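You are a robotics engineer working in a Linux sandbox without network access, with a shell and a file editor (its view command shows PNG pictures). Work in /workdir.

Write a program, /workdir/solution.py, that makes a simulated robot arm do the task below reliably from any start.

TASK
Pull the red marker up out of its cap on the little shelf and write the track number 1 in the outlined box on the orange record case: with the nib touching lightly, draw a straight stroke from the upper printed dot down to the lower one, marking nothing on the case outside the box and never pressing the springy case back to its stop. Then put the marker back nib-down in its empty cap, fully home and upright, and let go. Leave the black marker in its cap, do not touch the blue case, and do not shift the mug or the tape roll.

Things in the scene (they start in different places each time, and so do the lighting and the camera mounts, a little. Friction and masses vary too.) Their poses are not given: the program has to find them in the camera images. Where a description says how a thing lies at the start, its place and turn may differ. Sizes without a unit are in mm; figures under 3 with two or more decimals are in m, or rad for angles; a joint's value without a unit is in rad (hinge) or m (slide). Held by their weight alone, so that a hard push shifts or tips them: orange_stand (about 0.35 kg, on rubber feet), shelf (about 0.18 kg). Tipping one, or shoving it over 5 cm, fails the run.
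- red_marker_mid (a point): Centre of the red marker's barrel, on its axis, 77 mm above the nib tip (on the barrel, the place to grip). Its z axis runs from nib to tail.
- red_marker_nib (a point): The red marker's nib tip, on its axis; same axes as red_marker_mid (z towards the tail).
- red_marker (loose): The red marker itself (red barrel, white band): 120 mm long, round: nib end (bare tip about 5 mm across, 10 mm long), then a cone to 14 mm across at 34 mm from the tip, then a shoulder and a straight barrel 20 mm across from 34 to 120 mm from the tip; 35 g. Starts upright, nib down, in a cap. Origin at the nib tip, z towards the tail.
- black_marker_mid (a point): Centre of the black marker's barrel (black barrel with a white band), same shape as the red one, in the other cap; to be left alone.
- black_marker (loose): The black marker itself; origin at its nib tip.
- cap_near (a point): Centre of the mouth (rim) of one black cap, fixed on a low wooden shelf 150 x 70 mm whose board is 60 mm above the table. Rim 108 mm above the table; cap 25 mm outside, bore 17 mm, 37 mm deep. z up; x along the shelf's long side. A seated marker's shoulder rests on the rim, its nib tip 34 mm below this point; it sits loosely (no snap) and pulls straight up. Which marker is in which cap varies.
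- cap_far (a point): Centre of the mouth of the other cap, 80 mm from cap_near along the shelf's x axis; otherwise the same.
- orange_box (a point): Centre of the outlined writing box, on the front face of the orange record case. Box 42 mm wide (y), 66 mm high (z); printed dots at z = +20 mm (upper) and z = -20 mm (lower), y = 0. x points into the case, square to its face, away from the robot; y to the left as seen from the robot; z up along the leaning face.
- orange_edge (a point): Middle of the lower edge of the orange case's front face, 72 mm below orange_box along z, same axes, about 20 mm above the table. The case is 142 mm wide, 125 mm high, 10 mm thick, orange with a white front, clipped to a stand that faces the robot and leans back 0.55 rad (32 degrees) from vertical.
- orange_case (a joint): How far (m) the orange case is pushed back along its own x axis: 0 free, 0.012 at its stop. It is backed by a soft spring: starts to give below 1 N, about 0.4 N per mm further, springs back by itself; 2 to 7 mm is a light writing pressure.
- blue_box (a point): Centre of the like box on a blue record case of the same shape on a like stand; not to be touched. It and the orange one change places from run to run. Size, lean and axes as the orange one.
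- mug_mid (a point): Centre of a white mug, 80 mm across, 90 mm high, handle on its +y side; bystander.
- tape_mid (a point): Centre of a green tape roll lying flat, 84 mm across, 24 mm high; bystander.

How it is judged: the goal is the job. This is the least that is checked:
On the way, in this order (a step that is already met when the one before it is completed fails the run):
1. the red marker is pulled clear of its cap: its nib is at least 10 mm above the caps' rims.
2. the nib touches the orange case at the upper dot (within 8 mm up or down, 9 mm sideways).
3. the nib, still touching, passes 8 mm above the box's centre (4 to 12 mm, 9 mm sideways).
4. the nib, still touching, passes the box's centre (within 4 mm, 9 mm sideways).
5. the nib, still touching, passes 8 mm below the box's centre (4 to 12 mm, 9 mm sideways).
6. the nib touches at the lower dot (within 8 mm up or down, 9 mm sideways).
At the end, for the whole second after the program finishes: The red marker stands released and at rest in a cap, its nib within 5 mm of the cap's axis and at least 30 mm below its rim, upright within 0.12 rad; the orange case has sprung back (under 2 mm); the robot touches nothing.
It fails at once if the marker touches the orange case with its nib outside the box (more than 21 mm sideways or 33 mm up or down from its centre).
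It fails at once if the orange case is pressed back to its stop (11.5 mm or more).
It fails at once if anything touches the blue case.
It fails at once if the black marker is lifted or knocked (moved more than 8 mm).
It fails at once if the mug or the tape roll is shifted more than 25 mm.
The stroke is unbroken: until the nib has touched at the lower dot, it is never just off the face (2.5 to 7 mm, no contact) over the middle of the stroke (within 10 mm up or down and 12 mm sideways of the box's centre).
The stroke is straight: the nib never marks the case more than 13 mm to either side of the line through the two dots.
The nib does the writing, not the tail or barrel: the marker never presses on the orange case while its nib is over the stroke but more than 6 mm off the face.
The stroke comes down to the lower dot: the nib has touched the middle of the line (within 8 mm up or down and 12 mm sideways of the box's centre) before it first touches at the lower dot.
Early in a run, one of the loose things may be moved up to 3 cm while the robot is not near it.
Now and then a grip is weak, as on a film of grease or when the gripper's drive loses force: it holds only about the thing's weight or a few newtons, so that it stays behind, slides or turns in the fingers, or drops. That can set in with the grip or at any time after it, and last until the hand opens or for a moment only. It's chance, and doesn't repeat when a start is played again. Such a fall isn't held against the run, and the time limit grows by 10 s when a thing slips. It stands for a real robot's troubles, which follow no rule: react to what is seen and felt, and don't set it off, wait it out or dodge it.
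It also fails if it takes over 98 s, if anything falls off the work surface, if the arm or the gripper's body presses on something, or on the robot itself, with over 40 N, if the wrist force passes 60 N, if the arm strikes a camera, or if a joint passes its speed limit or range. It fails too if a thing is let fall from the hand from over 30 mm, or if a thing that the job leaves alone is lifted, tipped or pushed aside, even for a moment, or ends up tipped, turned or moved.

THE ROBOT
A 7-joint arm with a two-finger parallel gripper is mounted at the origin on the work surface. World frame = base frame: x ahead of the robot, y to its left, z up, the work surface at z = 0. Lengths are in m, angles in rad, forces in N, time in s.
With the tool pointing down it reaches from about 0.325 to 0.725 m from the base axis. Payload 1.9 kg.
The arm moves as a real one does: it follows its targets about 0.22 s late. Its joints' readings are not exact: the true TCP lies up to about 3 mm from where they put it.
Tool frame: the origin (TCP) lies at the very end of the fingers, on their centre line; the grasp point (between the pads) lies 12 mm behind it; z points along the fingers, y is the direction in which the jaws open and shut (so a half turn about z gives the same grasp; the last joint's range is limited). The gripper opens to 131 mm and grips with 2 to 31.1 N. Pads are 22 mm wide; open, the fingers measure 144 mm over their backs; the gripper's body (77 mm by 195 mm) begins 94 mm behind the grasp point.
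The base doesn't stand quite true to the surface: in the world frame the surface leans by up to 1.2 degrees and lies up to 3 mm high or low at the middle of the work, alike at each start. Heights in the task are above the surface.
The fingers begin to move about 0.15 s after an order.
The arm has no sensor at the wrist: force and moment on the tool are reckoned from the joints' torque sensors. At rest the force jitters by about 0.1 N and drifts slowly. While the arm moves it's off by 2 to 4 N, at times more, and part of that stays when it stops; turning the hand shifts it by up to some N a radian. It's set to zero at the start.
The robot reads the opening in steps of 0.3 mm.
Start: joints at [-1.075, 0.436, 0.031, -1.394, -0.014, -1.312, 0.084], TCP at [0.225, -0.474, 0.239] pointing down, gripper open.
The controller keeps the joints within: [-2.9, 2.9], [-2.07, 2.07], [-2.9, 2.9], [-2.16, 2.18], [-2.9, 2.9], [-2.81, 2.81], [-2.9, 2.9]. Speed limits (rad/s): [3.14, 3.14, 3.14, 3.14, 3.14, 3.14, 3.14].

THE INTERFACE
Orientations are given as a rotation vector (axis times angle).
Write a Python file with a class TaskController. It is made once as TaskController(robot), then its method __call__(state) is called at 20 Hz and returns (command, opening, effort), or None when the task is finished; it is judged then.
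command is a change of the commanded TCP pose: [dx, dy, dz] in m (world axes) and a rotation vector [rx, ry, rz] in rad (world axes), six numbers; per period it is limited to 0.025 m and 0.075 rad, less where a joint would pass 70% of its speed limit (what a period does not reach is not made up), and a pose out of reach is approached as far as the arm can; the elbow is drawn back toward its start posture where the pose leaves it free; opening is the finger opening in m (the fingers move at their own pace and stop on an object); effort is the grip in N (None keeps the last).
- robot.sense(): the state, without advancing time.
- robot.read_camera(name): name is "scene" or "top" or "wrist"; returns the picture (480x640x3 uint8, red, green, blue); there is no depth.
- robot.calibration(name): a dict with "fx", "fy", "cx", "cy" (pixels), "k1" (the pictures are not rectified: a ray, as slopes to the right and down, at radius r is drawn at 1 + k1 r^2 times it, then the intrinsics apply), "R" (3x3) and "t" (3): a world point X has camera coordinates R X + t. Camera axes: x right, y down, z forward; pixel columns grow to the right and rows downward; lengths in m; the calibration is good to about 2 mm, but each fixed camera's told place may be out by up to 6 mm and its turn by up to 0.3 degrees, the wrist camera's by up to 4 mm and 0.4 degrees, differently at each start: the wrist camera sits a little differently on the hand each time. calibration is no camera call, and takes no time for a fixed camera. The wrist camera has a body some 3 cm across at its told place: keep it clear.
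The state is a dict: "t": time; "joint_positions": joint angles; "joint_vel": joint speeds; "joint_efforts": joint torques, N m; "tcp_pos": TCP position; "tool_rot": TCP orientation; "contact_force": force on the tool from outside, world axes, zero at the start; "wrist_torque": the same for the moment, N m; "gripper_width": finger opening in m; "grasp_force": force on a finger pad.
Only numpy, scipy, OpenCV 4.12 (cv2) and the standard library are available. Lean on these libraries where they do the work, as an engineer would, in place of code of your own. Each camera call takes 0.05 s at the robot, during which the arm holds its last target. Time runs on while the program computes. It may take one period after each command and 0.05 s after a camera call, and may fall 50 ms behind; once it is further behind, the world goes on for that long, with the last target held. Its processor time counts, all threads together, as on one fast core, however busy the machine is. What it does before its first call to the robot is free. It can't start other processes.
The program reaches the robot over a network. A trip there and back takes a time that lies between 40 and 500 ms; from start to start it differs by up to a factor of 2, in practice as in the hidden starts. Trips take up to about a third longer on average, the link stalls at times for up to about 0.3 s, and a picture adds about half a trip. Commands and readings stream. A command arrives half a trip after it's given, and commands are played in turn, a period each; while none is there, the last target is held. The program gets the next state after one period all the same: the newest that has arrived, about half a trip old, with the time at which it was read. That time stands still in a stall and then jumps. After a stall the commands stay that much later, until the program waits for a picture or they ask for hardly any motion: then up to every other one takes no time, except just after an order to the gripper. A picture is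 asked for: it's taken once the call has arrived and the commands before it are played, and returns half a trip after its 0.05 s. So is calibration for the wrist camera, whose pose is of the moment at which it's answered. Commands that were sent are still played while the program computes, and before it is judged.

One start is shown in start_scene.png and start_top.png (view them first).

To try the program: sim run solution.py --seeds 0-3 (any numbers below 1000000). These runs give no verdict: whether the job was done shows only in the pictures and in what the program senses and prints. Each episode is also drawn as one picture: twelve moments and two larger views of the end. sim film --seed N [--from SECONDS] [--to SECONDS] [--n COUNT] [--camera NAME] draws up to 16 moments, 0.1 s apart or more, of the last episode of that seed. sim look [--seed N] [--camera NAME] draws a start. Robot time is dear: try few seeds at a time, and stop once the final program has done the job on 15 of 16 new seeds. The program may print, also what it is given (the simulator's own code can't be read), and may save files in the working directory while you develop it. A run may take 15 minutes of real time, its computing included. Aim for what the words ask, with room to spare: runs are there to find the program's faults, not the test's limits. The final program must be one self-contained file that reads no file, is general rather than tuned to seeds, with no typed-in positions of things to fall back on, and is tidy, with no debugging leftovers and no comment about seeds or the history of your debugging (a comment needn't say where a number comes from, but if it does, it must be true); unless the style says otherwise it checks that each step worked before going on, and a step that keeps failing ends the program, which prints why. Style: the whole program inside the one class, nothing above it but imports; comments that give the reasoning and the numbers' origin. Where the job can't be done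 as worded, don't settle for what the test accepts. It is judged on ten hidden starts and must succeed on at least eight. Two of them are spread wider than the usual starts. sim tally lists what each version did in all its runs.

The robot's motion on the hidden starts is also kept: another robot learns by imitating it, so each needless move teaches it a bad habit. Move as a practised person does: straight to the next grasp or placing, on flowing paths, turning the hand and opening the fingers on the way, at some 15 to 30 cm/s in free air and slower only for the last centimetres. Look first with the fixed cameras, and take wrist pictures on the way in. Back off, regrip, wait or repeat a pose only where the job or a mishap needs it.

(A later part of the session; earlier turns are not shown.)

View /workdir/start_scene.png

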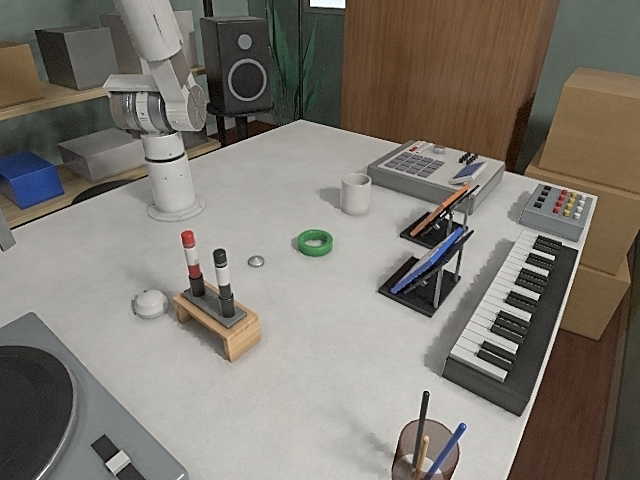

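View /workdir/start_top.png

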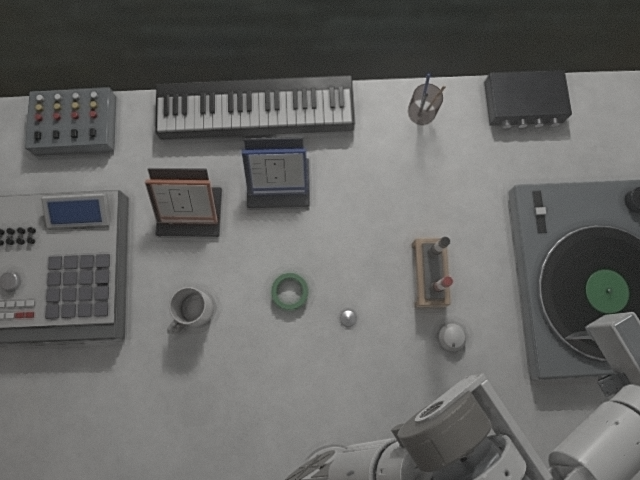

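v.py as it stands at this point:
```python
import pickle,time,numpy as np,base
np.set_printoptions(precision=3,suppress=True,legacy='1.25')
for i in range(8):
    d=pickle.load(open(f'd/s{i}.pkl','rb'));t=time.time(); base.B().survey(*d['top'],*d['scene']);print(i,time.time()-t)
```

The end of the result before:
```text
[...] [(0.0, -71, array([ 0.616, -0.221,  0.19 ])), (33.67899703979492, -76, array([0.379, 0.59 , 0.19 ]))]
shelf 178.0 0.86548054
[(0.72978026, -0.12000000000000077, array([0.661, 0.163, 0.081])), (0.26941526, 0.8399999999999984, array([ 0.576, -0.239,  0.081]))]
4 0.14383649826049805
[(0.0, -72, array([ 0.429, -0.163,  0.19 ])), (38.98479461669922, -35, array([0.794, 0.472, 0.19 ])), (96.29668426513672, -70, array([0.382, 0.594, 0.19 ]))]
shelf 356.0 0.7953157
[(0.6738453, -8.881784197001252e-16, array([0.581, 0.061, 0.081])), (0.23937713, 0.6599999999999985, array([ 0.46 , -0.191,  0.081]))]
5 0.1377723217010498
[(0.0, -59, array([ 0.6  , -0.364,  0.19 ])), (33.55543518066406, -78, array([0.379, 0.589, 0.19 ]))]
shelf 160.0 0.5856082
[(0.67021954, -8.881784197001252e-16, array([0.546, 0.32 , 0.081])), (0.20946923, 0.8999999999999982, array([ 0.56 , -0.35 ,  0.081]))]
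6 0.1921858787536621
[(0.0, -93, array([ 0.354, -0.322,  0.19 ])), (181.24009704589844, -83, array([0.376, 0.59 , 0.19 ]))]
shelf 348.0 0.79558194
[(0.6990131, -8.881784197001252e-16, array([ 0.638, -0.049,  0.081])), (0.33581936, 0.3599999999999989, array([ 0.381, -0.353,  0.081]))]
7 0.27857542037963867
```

```bash
cd /workdir; cat base.py > ex.py; cat >> ex.py <<'E'
import pickle
class TaskController(B):
    def __init__(s,r): s.r=r; s.g=None; s.log=[]; s.pics=[]; s.op=.131
    def __call__(s,st):
        s.st=st
        if s.g is None:
            s.p=st['tcp_pos'].copy(); s.R=Rotation.from_rotvec(st['tool_rot']); s.g=s.job()
        s.log.append((st,s.p.copy(),s.R.as_rotvec()))
        return next(s.g,None)
    def step(s,p,R):
        c=np.r_[p-s.p,(R*s.R.inv()).as_rotvec()]; s.p,s.R=p,R
        return c,s.op,25.
    def move(s,p,R,v=.2):
        T=max(np.linalg.norm(p-s.p)/v,(R*s.R.inv()).magnitude()/.7,.6); n=int(T/.05); p0=s.p; sl=Slerp([0,1],Rotation.concatenate([s.R,R]))
        for i in range(1,n+1):
            u=(1-np.cos(np.pi*i/n))/2; yield s.step(p0+u*(p-p0),sl(u))
    def wait(s,n):
        for _ in range(n): yield s.step(s.p,s.R)
    def pic(s,tag,n='wrist'):
        yield from s.wait(8 if n=='wrist' else 1)
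        im=s.r.read_camera(n); st=s.r.sense(); c=s.r.calibration(n); s.pics.append((tag,im,c,st))
        print(tag,st['t'],(st['tcp_pos']-s.p)*1e3,st['joint_positions'],st['contact_force'],st['gripper_width'],st['grasp_force'])
        return im,c
    def job(s):
        np.set_printoptions(precision=3,suppress=True,legacy='1.25',linewidth=200)
        r=s.r
        m,a,c,yaw=s.survey(r.read_camera('top'),r.calibration('top'),r.read_camera('scene'),r.calibration('scene'))
        a=(a+np.pi/2)%np.pi-np.pi/2
        D=lambda y,t=0:Rotation.from_euler('ZYX',[y,-t,np.pi])
        yield from s.pic('start')
        s.op=.06
        yield from s.move(np.r_[m[:2],.24],D(a))
        im,cam=yield from s.pic('pre')
        red=s.masks(im)[0]&(im[...,0].astype(int)-im[...,1]>65)
        d=cv2.distanceTransform(red.astype(np.uint8),cv2.DIST_L2,5); y,x=np.nonzero(d>d.max()-1)
        m2=s.at_height(cam,[x.mean(),y.mean()],.187); print(m,m2)
        yield from s.move(np.r_[m2[:2],.139],D(a),.1)
        yield from s.pic('at')
        s.op=0; yield from s.wait(15)
        yield from s.pic('grip')
        yield from s.move(np.r_[m2[:2],.20],D(a),.1)
        yield from s.pic('lift')
        yield from s.move(np.r_[m2[:2],.29],D(a),.15)
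        yield from s.pic('high'); yield from s.pic('highs','scene')
        A=s.case_axes(yaw); R=D(yaw,.6)
        tcp=lambda x,z:c+A@[x,0,z]-R.apply([0,0,.065])
        yield from s.move(np.r_[tcp(-.05,.02)[:2],.29],R)
        yield from s.pic('far')
        yield from s.move(tcp(-.05,.02),R)
        yield from s.pic('h50')
        yield from s.move(tcp(-.022,.02),R)
        yield from s.pic('h22'); yield from s.pic('h22s','scene')
        yield from s.move(tcp(-.022,-.02),R,.025)
        yield from s.pic('h22l')
        yield from s.move(np.r_[tcp(-.05,.02)[:2],.29],R)
        yield from s.move(np.r_[m2[:2],.29],D(a))
        yield from s.move(np.r_[m2[:2],.185],D(a))
        yield from s.pic('back')
        yield from s.move(np.r_[m2[:2],.139],D(a),.04)
        yield from s.wait(10); s.op=.06; yield from s.wait(15)
        pickle.dump((s.pics,s.log,(m,a,c,yaw)),open('d/e%d.pkl'%(m[0]*1000),'wb'))
E
sim run ex.py --seeds 3-4; ls d pics
```

```text
seed 3: ran (30.82 s, 0.13 s of it while the program computed)
  peaks (forces smoothed over 0.04 s; joint_speed as a share of its limit): {'wrist_N': 1.27, 'joint_speed': 0.24}
  printed:
    [(0.0, -78, array([ 0.444, -0.314,  0.19 ])), (176.40455627441406, -70, array([0.382, 0.591, 0.19 ]))]
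    shelf 356.0 0.79737055
    [(0.7382708, 0.17999999999999894, array([ 0.722, -0.047,  0.081])), (0.3030229, 0.5399999999999986, array([ 0.475, -0.341,  0.081]))]
    start 1.7417 [-0.006 -0.008  0.008] [-1.076  0.436  0.033 -1.4   -0.012 -1.312  0.084] [-0.008 -0.136 -0.057] 0.1311 0.0
    pre 4.425 [ 0.103 -3.034  2.238] [-0.71   0.436  0.242 -1.375 -0.104 -1.336 -0.395] [-2.614  0.161 -1.025] 0.059891999999999994 0.0
    [ 0.444 -0.314  0.19 ] [ 0.441 -0.309  0.187]
    at 6.625 [ 0.04  -2.524  2.074] [-0.634  0.528  0.132 -1.536 -0.074 -1.077 -0.415] [-1.04   0.92  -0.096] 0.059891999999999994 0.0
    grip 8.5333 [ 0.47  -2.765  2.225] [-0.608  0.535  0.093 -1.525 -0.053 -1.077 -0.433] [-1.033  0.881 -0.041] 0.01932 24.976649153977633
    lift 10.4 [ 0.311 -2.697  1.988] [-0.6    0.481  0.083 -1.428 -0.039 -1.229 -0.444] [-1.58  -0.123 -1.767] 0.01932 24.97656226158142
    high 12.1917 [ 0.247 -2.904  2.115] [-0.607  0.431  0.097 -1.242 -0.04  -1.464 -0.444] [-1.694 -0.166 -2.738] 0.01932 24.97679527848959
    highs 12.975 [ 0.369 -2.77   2.394] [-0.606  0.431  0.096 -1.241 -0.039 -1.464 -0.445] [-1.747 -0.219 -2.852] 0.01932 24.97663976624608
    far 15.675 [ 0.173 -2.882  2.063] [-0.24   0.302  0.151 -1.575  0.184 -0.692 -0.395] [-2.285 -1.288 -1.936] 0.01932 24.976786226034164
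    h50 17.4 [ 0.636 -2.913  2.895] [-0.235  0.423  0.145 -1.735  0.27  -0.417 -0.515] [-2.048  0.776 -1.027] 0.01932 24.97640859335661
    h22 19.1 [ 0.388 -2.92   2.465] [-0.202  0.49   0.125 -1.677  0.263 -0.405 -0.5  ] [-1.226 -0.073 -2.082] 0.01932 24.976916704326868
    h22s 19.8833 [ 0.352 -2.784  2.228] [-0.201  0.49   0.124 -1.676  0.264 -0.405 -0.501] [-1.222 -0.121 -1.934] 0.01932 24.976717829704285
    h22l 22.375 [ 0.323 -3.055  2.19 ] [-0.238  0.501  0.151 -1.771  0.332 -0.308 -0.594] [-0.805 -0.224 -0.721] 0.01932 24.97651632875204
    back 26.5667 [ 0.582 -2.761  2.593] [-0.525  0.518 -0.031 -1.422  0.018 -1.195 -0.489] [-1.41   0.635 -1.895] 0.01932 24.976608864963055
seed 4: ran (31.08 s, 0.09 s of it while the program computed)
  peaks (forces smoothed over 0.04 s; joint_speed as a share of its limit): {'wrist_N': 1.2, 'joint_speed': 0.34}
  printed:
    [(0.0, -70, array([ 0.616, -0.221,  0.19 ])), (33.147769927978516, -75, array([0.379, 0.59 , 0.19 ]))]
    shelf 178.0 0.85941315
    [(0.7220836, -0.12000000000000077, array([0.659, 0.163, 0.081])), (0.28884855, -8.881784197001252e-16, array([ 0.861, -0.374,  0.081]))]
    start 1.675 [-0.006 -0.001  0.008] [-1.076  0.436  0.033 -1.4   -0.012 -1.312  0.084] [0.072 0.06  0.004] 0.1311 0.0
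    pre 5.225 [ 0.202 -3.025  2.343] [-0.445  0.713  0.348 -0.909 -0.226 -1.545 -0.137] [ 4.357 -0.607  0.093] 0.059891999999999994 0.0
    [ 0.616 -0.221  0.19 ] [ 0.626 -0.222  0.187]
    at 7.3167 [ 0.048 -2.58   2.138] [-0.402  0.8    0.243 -1.037 -0.179 -1.318 -0.152] [ 5.563 -1.582  0.964] 0.059891999999999994 0.0
    grip 9.15 [ 0.4   -2.648  2.208] [-0.385  0.806  0.208 -1.025 -0.155 -1.318 -0.167] [ 5.77  -0.535  0.215] 0.019872 7.353484109044075
    lift 10.8583 [ 0.357 -2.692  2.066] [-0.379  0.774  0.212 -0.908 -0.149 -1.465 -0.176] [ 3.247 -0.815  0.081] 0.019872 7.353324517607689
    high 12.475 [ 0.327 -2.732  1.959] [-0.375  0.776  0.261 -0.644 -0.185 -1.729 -0.182] [ 5.263  0.058 -0.895] 0.019872 7.353442758321762
    highs 13.2 [ 0.429 -2.662  2.242] [-0.374  0.776  0.261 -0.643 -0.185 -1.73  -0.182] [ 5.257  0.131 -0.736] 0.019872 7.353307530283928
    far 15.9833 [ 0.094 -3.606  2.16 ] [ 0.598  0.284 -0.097 -1.71  -0.502 -0.708  0.946] [ 2.693 -0.941  0.726] 0.019872 7.353227734565735
    h50 17.6667 [ 0.248 -2.775  2.457] [ 0.727  0.468 -0.281 -1.863 -0.606 -0.387  1.142] [ 3.331 -0.232  0.223] 0.019872 7.35329233109951
    h22 19.3583 [ 0.336 -2.821  2.3  ] [ 0.709  0.539 -0.305 -1.805 -0.532 -0.354  1.065] [ 2.107 -0.733 -0.125] 0.019872 7.353459298610687
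    h22s 20.0583 [ 0.37  -2.787  2.248] [ 0.712  0.541 -0.309 -1.803 -0.526 -0.353  1.06 ] [ 2.12  -0.79  -0.111] 0.019872 7.353598326444626
    h22l 22.5333 [ 0.252 -2.857  2.131] [ 0.857  0.635 -0.472 -1.85  -0.376 -0.231  1.004] [2.843 0.704 1.223] 0.019872 7.353286072611809
    back 26.9167 [ 0.515 -2.794  2.43 ] [-0.321  0.806  0.079 -0.9   -0.058 -1.431 -0.223] [ 2.963 -0.106  0.001] 0.019872 7.353286296129227
seed 3 drawn, picture: /workdir/pics/film_10_3.png
seed 4 drawn, picture: /workdir/pics/film_10_4.png
2 run
d:
e443.pkl
e615.pkl
s0.pkl
s1.pkl
s2.pkl
s3.pkl
s4.pkl
s5.pkl
s6.pkl
s7.pkl
scene.png
top.png
z.png

pics:
film_10_3.png
film_10_4.png
look_1.png
```

```bash
cd /workdir; cat > v.py <<'E'
import pickle,cv2,numpy as np
A={t:im for t,im,c,st in pickle.load(open('d/e443.pkl','rb'))[0]}
Bb={t:im for t,im,c,st in pickle.load(open('d/e615.pkl','rb'))[0]}
im=[A['pre'],A['at'],A['grip'],A['lift'],A['h50'],A['h22'],Bb['pre'],Bb['back'],Bb['h22s']]
cv2.imwrite('d/z.png',np.vstack([np.hstack(im[i:i+3]) for i in(0,3,6)])[...,::-1])
E
python3 v.py
```

View /workdir/d/z.png

View /workdir/pics/film_10_4.png

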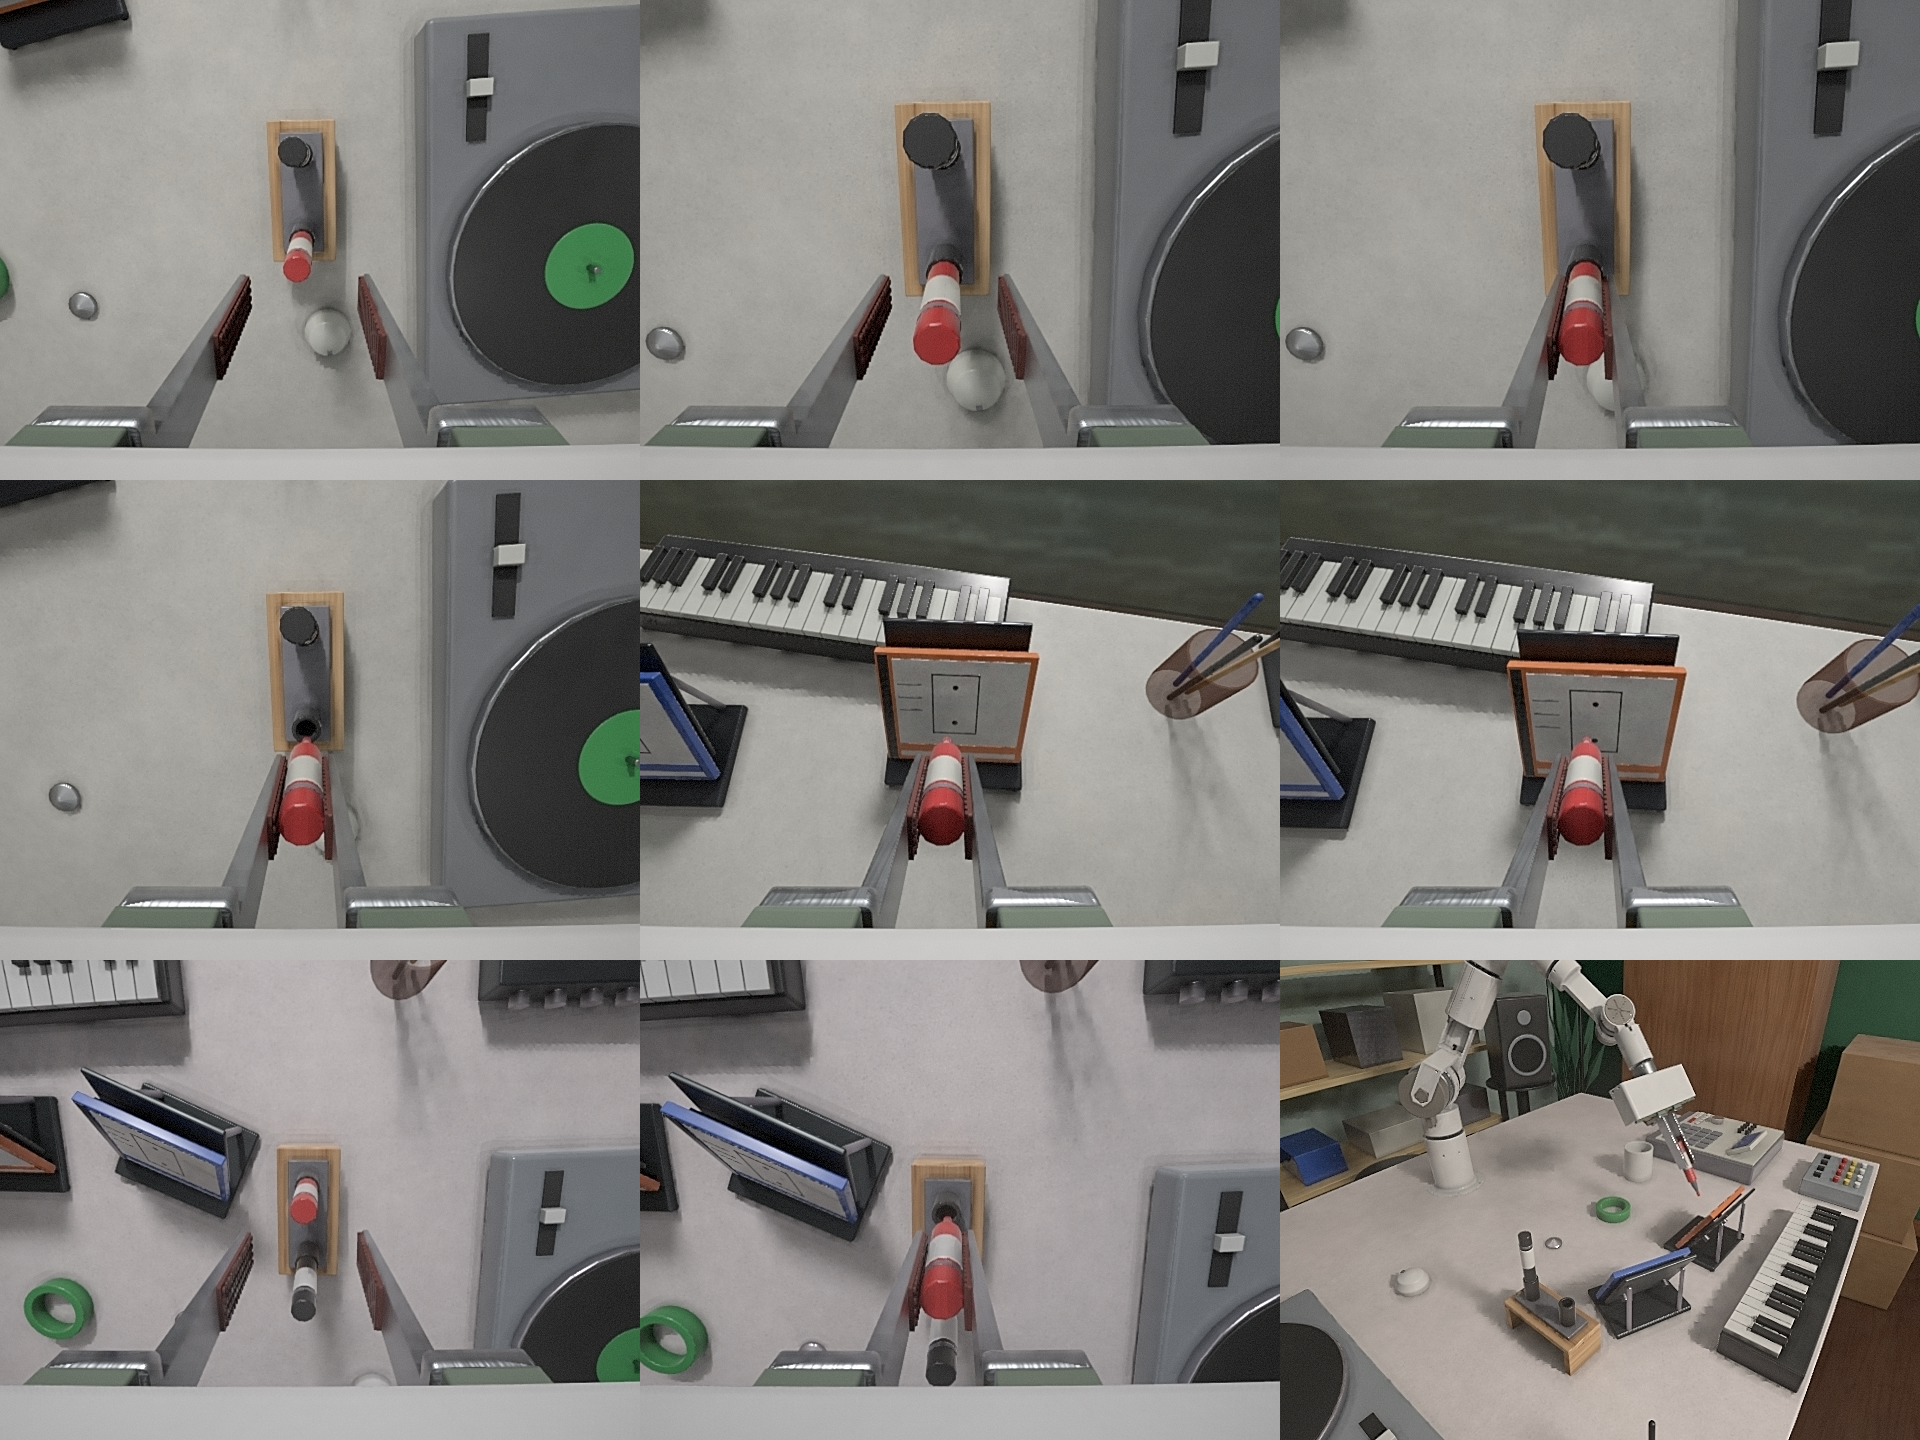

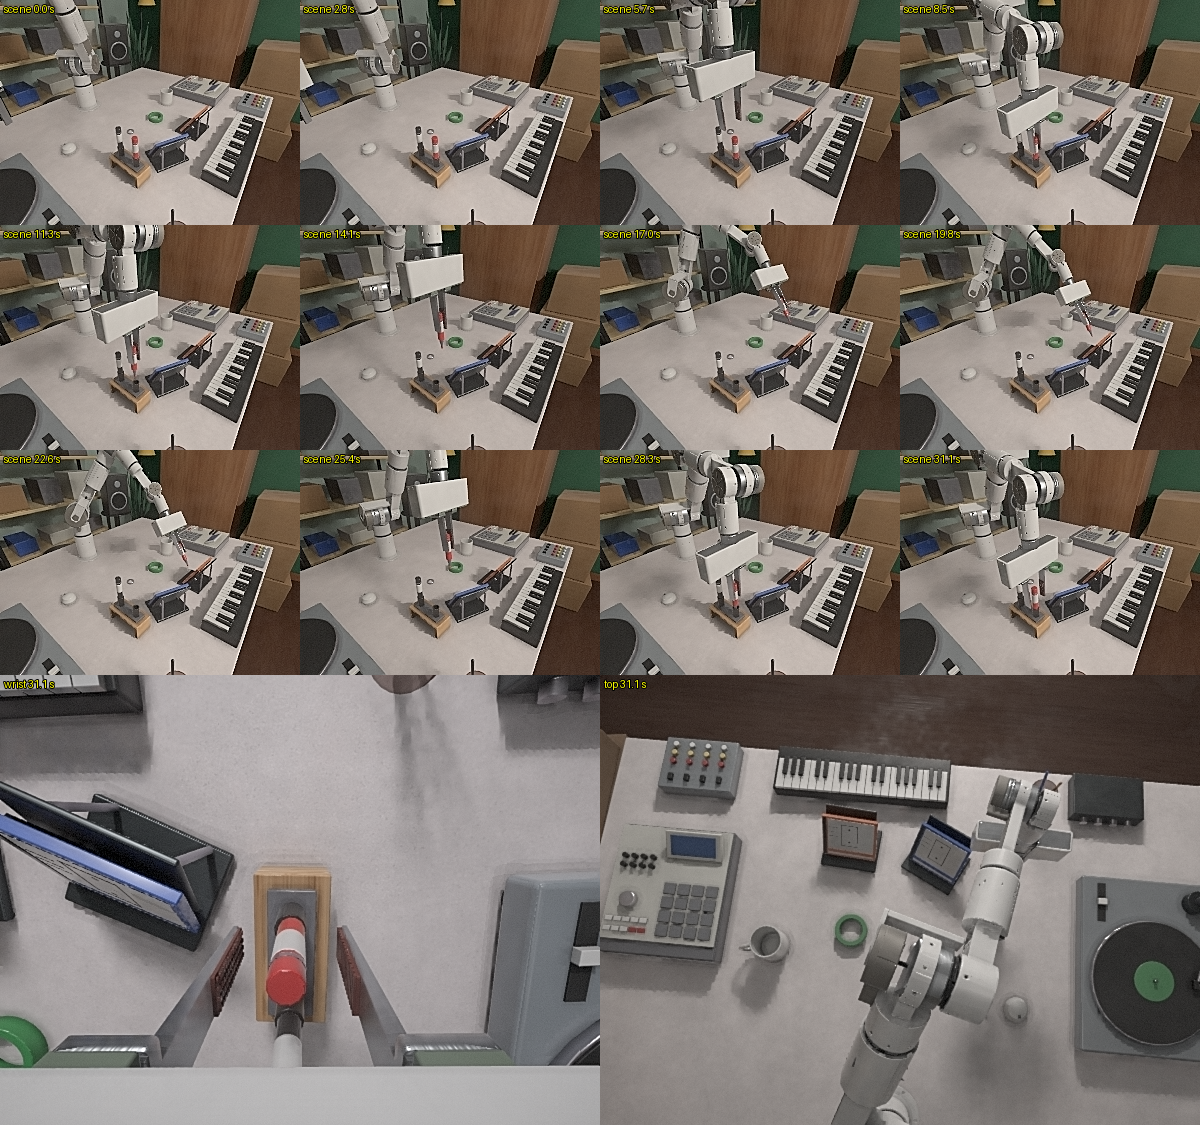

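```bash
cd /workdir; cat > v.py <<'E'
import pickle,cv2,numpy as np
A={t:im for t,im,c,st in pickle.load(open('d/e443.pkl','rb'))[0]}
Bb={t:im for t,im,c,st in pickle.load(open('d/e615.pkl','rb'))[0]}
def c(im,x,y,h):
    return cv2.resize(im[y-h:y+h,x-h:x+h,::-1],(640,640),interpolation=cv2.INTER_CUBIC)
im=[c(A['pre'],300,270,80),c(A['at'],298,310,64),c(A['lift'],303,300,80),c(A['h22'],315,240,100),c(Bb['h22'],305,300,80),c(Bb['h22s'],405,200,40)]
cv2.imwrite('d/z.png',np.vstack([np.hstack(im[i:i+3]) for i in(0,3)]))
from scipy.optimize import least_squares
from scipy.spatial.transform import Rotation as Ro
np.set_printoptions(precision=4,suppress=True,linewidth=160)
L=sum([pickle.load(open(f'd/e{k}.pkl','rb'))[1] for k in(443,615)],[])
Q=np.array([l[0]['joint_positions'] for l in L]);P=np.array([l[0]['tcp_pos'] for l in L]);R=Ro.from_rotvec([l[0]['tool_rot'] for l in L])
import itertools
def fk(Q,sg):
    r=Ro.identity(len(Q));o=[r.as_matrix()]
    for i in range(7): r=r*Ro.from_rotvec(np.outer(Q[:,i]*sg[i],[0,1,0] if i%2 else[0,0,1]));o.append(r.as_matrix())
    return r,np.concatenate(o,2)
b=min(itertools.product([1,-1],repeat=7),key=lambda s:(fk(Q[::20],s)[0].inv()*R[::20]).as_matrix().std(0).sum())
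r,M=fk(Q,b);print(b,(r.inv()*R).as_matrix().mean(0),(r.inv()*R).as_matrix().std(0).sum())
x=np.linalg.lstsq(M.reshape(-1,24),P.ravel(),rcond=1e-6)[0];print(x.reshape(8,3),np.abs(M@x-P).max())
for l in L[300:420:3]: print(l[0]['t'],l[0]['tcp_pos'],l[1],l[0]['contact_force'],l[0]['wrist_torque'])
E
python3 v.py; python3 -c "import matplotlib"
```

View /workdir/d/z.png

```text
(1, 1, 1, -1, 1, -1, 1) [[-1. -0.  0.]
 [ 0. -1.  0.]
 [ 0.  0.  1.]] 1.394574124012067e-15
[[-0.     -0.      0.1409]
 [-0.      0.0415  0.1409]
 [-0.      0.0415  0.2131]
 [ 0.     -0.0372  0.2131]
 [-0.     -0.0372  0.1763]
 [ 0.     -0.0233  0.1763]
 [-0.     -0.0233  0.1693]
 [-0.      0.      0.1693]] 1.2212453270876722e-15
24.9 [ 0.5336 -0.206   0.2924] [ 0.4456 -0.3038  0.29  ] [-1.4131  0.3484 -1.6725] [0.0204 0.313  0.0036]
25.0417 [ 0.506  -0.2386  0.2922] [ 0.441  -0.3092  0.29  ] [-1.1941  1.6546 -1.6922] [0.0877 0.2564 0.0668]
25.2167 [ 0.4765 -0.273   0.2919] [ 0.441  -0.3092  0.2719] [-0.9881  0.4212 -1.8873] [0.0343 0.1994 0.0174]
25.4 [ 0.4547 -0.2981  0.2917] [ 0.441  -0.3092  0.23  ] [-1.6324 -0.3709 -1.7204] [-0.0055  0.1878 -0.023 ]
25.5333 [ 0.4457 -0.308   0.2917] [ 0.441  -0.3092  0.1933] [-1.6148 -0.3107 -2.1357] [ 0.0159  0.2009 -0.0062]
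25.6667 [ 0.4437 -0.3111  0.2862] [ 0.441  -0.3092  0.185 ] [-1.6957 -0.4138 -0.4424] [ 0.0086  0.1603 -0.0328]
25.7917 [ 0.4434 -0.3116  0.2641] [ 0.441  -0.3092  0.185 ] [-1.4213  0.1634 -0.6999] [ 0.0322  0.1324 -0.0165]
25.975 [ 0.4424 -0.3119  0.2186] [ 0.441  -0.3092  0.185 ] [-0.6397 -0.0901 -3.0422] [ 0.0387  0.1163 -0.0062]
26.9417 [ 0.4414 -0.312   0.1873] [ 0.441  -0.3092  0.1841] [-1.2878  0.5726 -1.8334] [0.0643 0.1408 0.0032]
27.0833 [ 0.4414 -0.312   0.1873] [ 0.441  -0.3092  0.1794] [-1.4099  0.3277 -1.8205] [0.0612 0.1412 0.003 ]
27.225 [ 0.4414 -0.312   0.1873] [ 0.441  -0.3092  0.1716] [-1.2635  0.5051 -1.6901] [0.0633 0.1484 0.0029]
27.3667 [ 0.4414 -0.3121  0.1867] [ 0.441  -0.3092  0.162 ] [-1.3781  0.2498 -1.7273] [ 0.0471  0.1524 -0.0121]
27.525 [ 0.4414 -0.3121  0.183 ] [ 0.441  -0.3092  0.1524] [-2.1225  0.2901 -2.2168] [ 0.0519  0.2047 -0.0076]
27.6667 [ 0.4414 -0.312   0.1766] [ 0.441  -0.3092  0.1446] [-1.7759 -0.4859 -2.2964] [ 0.0013  0.1862 -0.0472]
27.8417 [ 0.4414 -0.312   0.1663] [ 0.441  -0.3092  0.1399] [-2.0098 -1.4355 -2.0459] [-0.0728  0.1981 -0.0837]
27.9583 [ 0.4413 -0.312   0.159 ] [ 0.441  -0.3092  0.139 ] [-1.9269 -1.5815 -1.2353] [-0.073   0.1577 -0.0836]
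28.1417 [ 0.4413 -0.312   0.1491] [ 0.441  -0.3092  0.139 ] [-1.9663 -1.0734 -1.8018] [-0.0421  0.1832 -0.0703]
28.2667 [ 0.4413 -0.3119  0.1445] [ 0.441  -0.3092  0.139 ] [-1.877  -1.3281 -1.6075] [-0.0535  0.1598 -0.0726]
28.425 [ 0.4414 -0.312   0.1421] [ 0.441  -0.3092  0.139 ] [-1.3633 -1.1281 -1.5761] [-0.0343  0.1452 -0.0716]
28.5833 [ 0.4415 -0.312   0.1416] [ 0.441  -0.3092  0.139 ] [-1.3444 -0.909  -1.6216] [-0.0107  0.1328 -0.0568]
28.7417 [ 0.4414 -0.312   0.1413] [ 0.441  -0.3092  0.139 ] [-1.4303 -0.8441 -1.2541] [ 0.0106  0.1314 -0.0575]
28.8833 [ 0.4414 -0.312   0.1413] [ 0.441  -0.3092  0.139 ] [-1.4044 -0.612  -0.0866] [ 0.0724  0.1648 -0.0525]
29.0417 [ 0.4412 -0.3121  0.1408] [ 0.441  -0.3092  0.139 ] [-1.2903 -1.0137 -0.9333] [-0.0379  0.12   -0.0541]
29.1667 [ 0.4413 -0.312   0.1409] [ 0.441  -0.3092  0.139 ] [-1.2669 -0.9257 -1.216 ] [-0.0321  0.1335 -0.0472]
0.925 [ 0.225  -0.4714  0.2363] [ 0.225  -0.4714  0.2363] [ 0.0037 -0.0185 -0.0862] [ 0.0017 -0.009  -0.0051]
1.075 [ 0.225  -0.4714  0.2363] [ 0.225  -0.4714  0.2363] [-0.0174 -0.0197  0.0105] [ 0.0064 -0.0091 -0.0019]
1.2083 [ 0.225  -0.4714  0.2363] [ 0.225  -0.4714  0.2363] [ 0.1944 -0.0202 -0.0146] [ 0.005  -0.009  -0.0005]
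2.125 [ 0.225  -0.4714  0.2363] [ 0.2291 -0.4688  0.2363] [ 0.0615 -0.1401 -0.0583] [-0.0002 -0.0078  0.0039]
2.275 [ 0.225  -0.4714  0.2363] [ 0.2412 -0.461   0.2364] [-0.0663 -0.0516 -0.0935] [ 0.0067 -0.002  -0.0117]
2.4167 [ 0.225  -0.4714  0.2364] [ 0.2608 -0.4485  0.2366] [-0.2404 -0.0097 -0.1183] [-0.0006  0.0094 -0.0017]
2.5167 [ 0.2268 -0.4708  0.2371] [ 0.287  -0.4316  0.2369] [-0.5299  0.451  -0.3374] [ 0.0678  0.0283 -0.0282]
2.7083 [ 0.2403 -0.4641  0.2384] [ 0.3189 -0.4112  0.2372] [-0.8742  0.611   0.3686] [ 0.1253  0.1461 -0.0239]
2.8667 [ 0.26   -0.452   0.2388] [ 0.3549 -0.3881  0.2375] [0.8511 0.2424 0.5462] [ 0.0688 -0.1006 -0.0461]
3.025 [ 0.287  -0.4352  0.2391] [ 0.3938 -0.3633  0.2379] [-0.1437 -1.0551  1.1024] [-0.1197  0.0757  0.0505]
3.125 [ 0.3074 -0.4226  0.2394] [ 0.4337 -0.3377  0.2383] [ 0.5849 -0.1436  0.8679] [-0.0162 -0.0574 -0.0029]
3.3083 [ 0.3475 -0.3964  0.2402] [ 0.473  -0.3124  0.2386] [ 2.0787 -0.1162  1.3058] [ 0.0162 -0.2672 -0.0265]
3.475 [ 0.3876 -0.3708  0.2405] [ 0.5102 -0.2886  0.239 ] [ 3.0181 -0.3022  0.3505] [-0.0268 -0.445   0.0021]
3.5917 [ 0.4178 -0.3515  0.2408] [ 0.5436 -0.2672  0.2393] [ 2.468  -0.9033 -0.5261] [-0.1173 -0.3956  0.048 ]
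3.7333 [ 0.455  -0.3276  0.241 ] [ 0.5719 -0.2491  0.2396] [ 2.4664 -0.758   0.5266] [-0.1    -0.3493  0.0586]
3.9083 [ 0.499  -0.2991  0.2411] [ 0.5938 -0.2351  0.2398] [ 3.1218  0.2299 -1.2613] [ 0.064  -0.5432  0.0281]
Traceback (most recent call last):
  File "<string>", line 1, in <module>
    import matplotlib
ModuleNotFoundError: No module named 'matplotlib'
```

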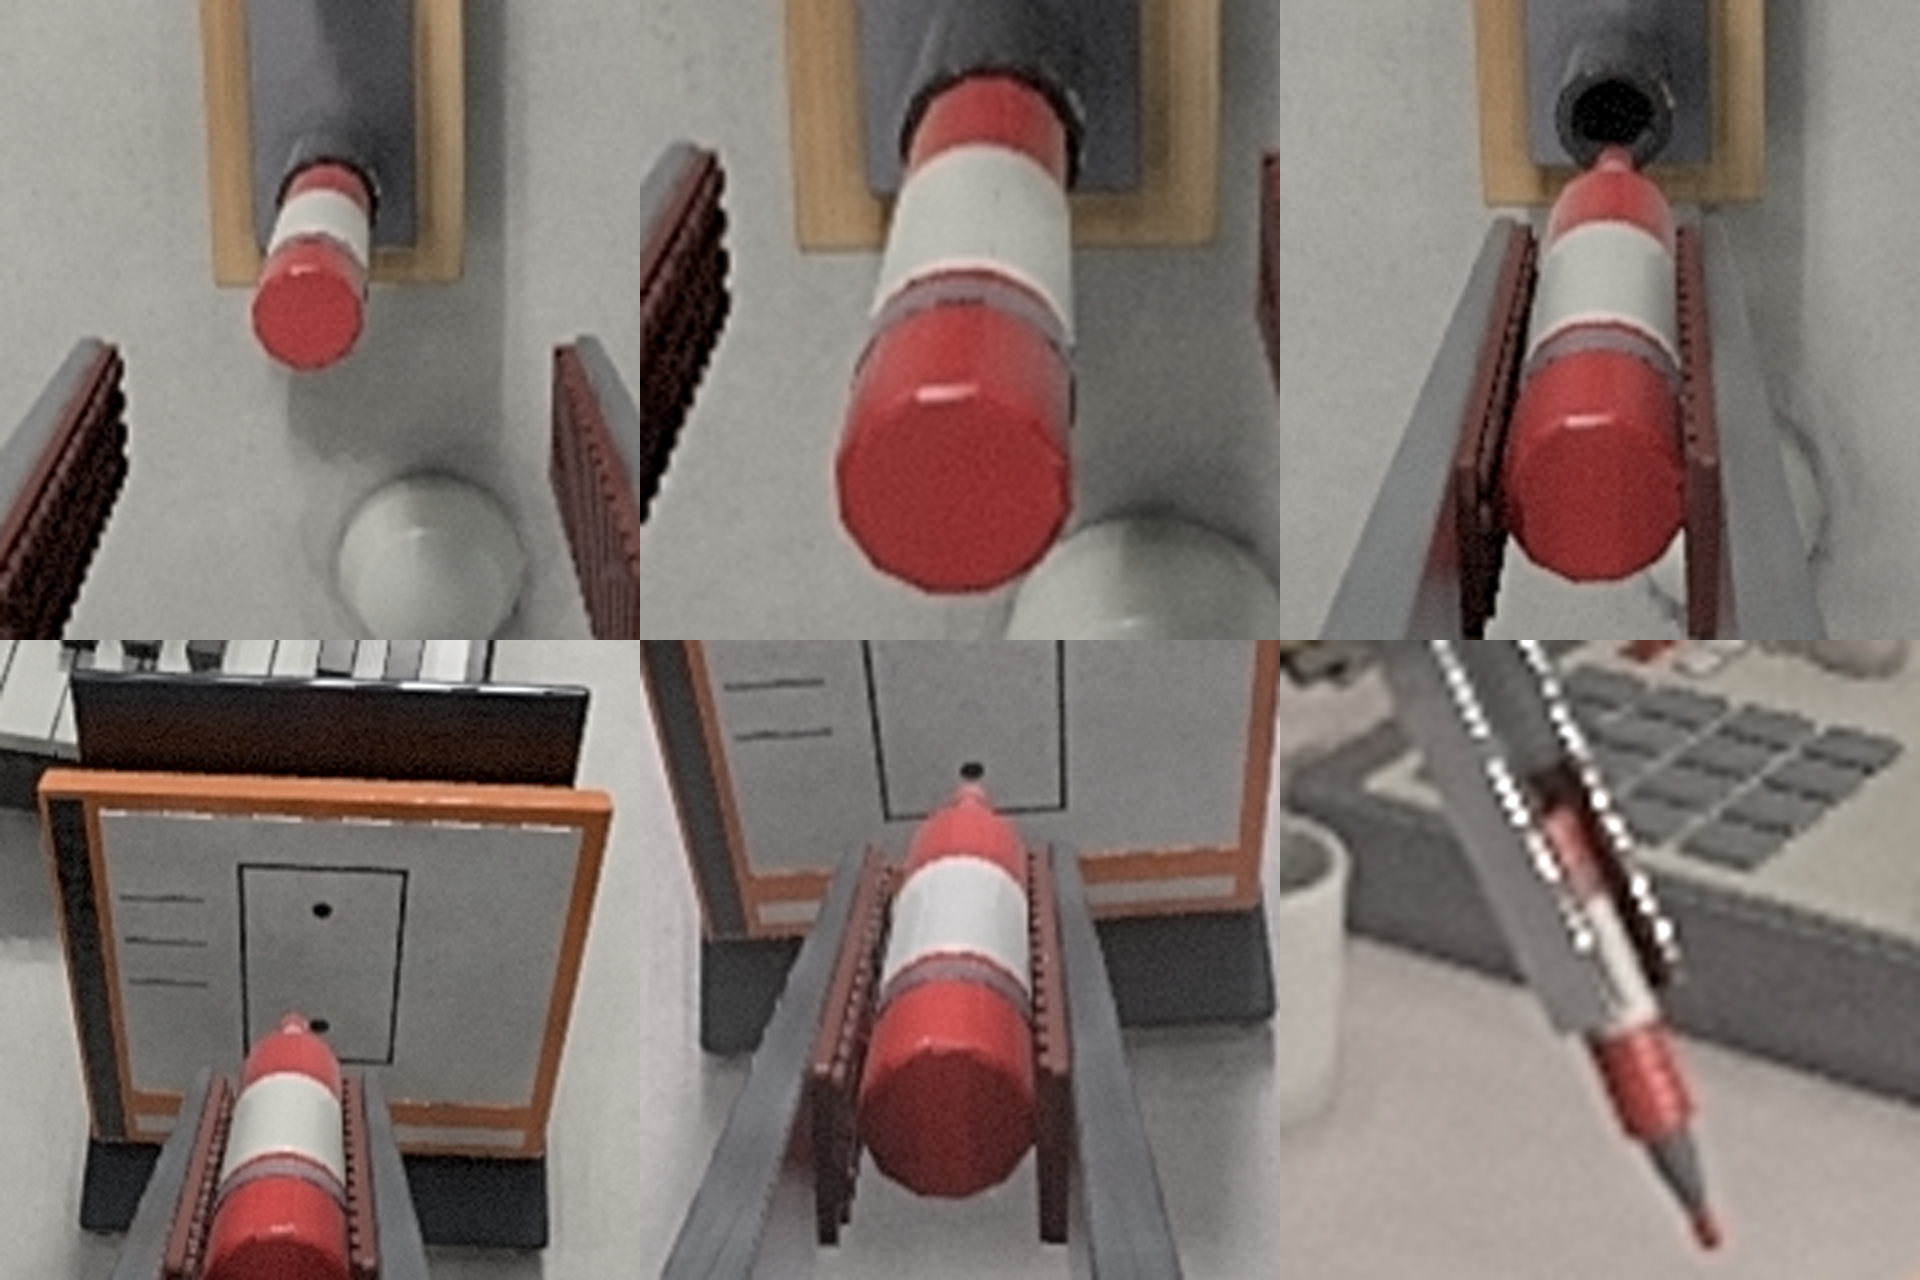

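```bash
cd /workdir; cat > v.py <<'E'
import pickle,cv2,numpy as np,base
from scipy.optimize import least_squares
from scipy.spatial.transform import Rotation as Ro
np.set_printoptions(precision=4,suppress=True,linewidth=160)
b=base.B()
A={t:(im,c,st) for t,im,c,st in pickle.load(open('d/e443.pkl','rb'))[0]}
im,c,st=A['h22']
px=(np.array([[40,792],[613,815],[543,1160],[97,1141],[322,910],[319,1026]])-[0,640]+.5)/3.2-.5+[215,140]
M=np.array([[0,71,53],[0,-71,53],[0,-71,-72],[0,71,-72],[0,0,20],[0,0,-20]])/1e3
f=lambda x,M:b.project(c,Ro.from_euler('ZYX',x[3:]).apply(M)+x[:3])
r=least_squares(lambda x:(f(x,M)-px).ravel(),[.72,-.05,.08,.18,.55,0]);print(r.x,r.fun)
def rect(im,fn):
    u,v=np.meshgrid(np.arange(800),np.arange(800));p=fn((400-u.ravel())/5e3,(400-v.ravel())/5e3).reshape(800,800,2).astype(np.float32)
    o=cv2.remap(im,p,None,cv2.INTER_CUBIC)[...,::-1].copy()
    for i in range(0,800,50):
        for j in range(0,800,50): cv2.circle(o,(i,j),2,(0,255,0),-1)
    return o
o1=rect(im,lambda y,z:f(r.x,np.c_[0*y,y,z]))
im,c,st=A['pre'];k=b.at_height(c,[[267,120],[335,120],[335,260],[274,261]],.06);print(k)
m=k.mean(0);ex=(k[0]+k[1]-k[2]-k[3]);ex/=np.linalg.norm(ex);ey=np.cross([0,0,1],ex)
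o2=rect(im,lambda y,x:b.project(c,m+np.outer(x,ex)+np.outer(y,ey)))
im,c,st=A['start'];R=Ro.from_rotvec(st['tool_rot'])
o3=rect(im,lambda x,z:b.project(c,st['tcp_pos']+R.apply(np.c_[x/2,0*x+.0655,z/2-.025])))
cv2.imwrite('d/z.png',np.hstack([o1,o2[:,150:650],o3[:,150:650]]))
E
python3 v.py
```

View /workdir/d/z.png

```text
[ 0.74   -0.0534  0.0765  0.1181  0.5701 -0.0194] [-0.04   -0.0009 -0.032  -0.5747 -0.2901  0.1975 -0.0623 -0.3898  0.04    0.6805  0.3619  0.1077]
[[ 0.5577 -0.2825  0.06  ]
 [ 0.5528 -0.3516  0.06  ]
 [ 0.4034 -0.3432  0.06  ]
 [ 0.4071 -0.2744  0.06  ]]
```

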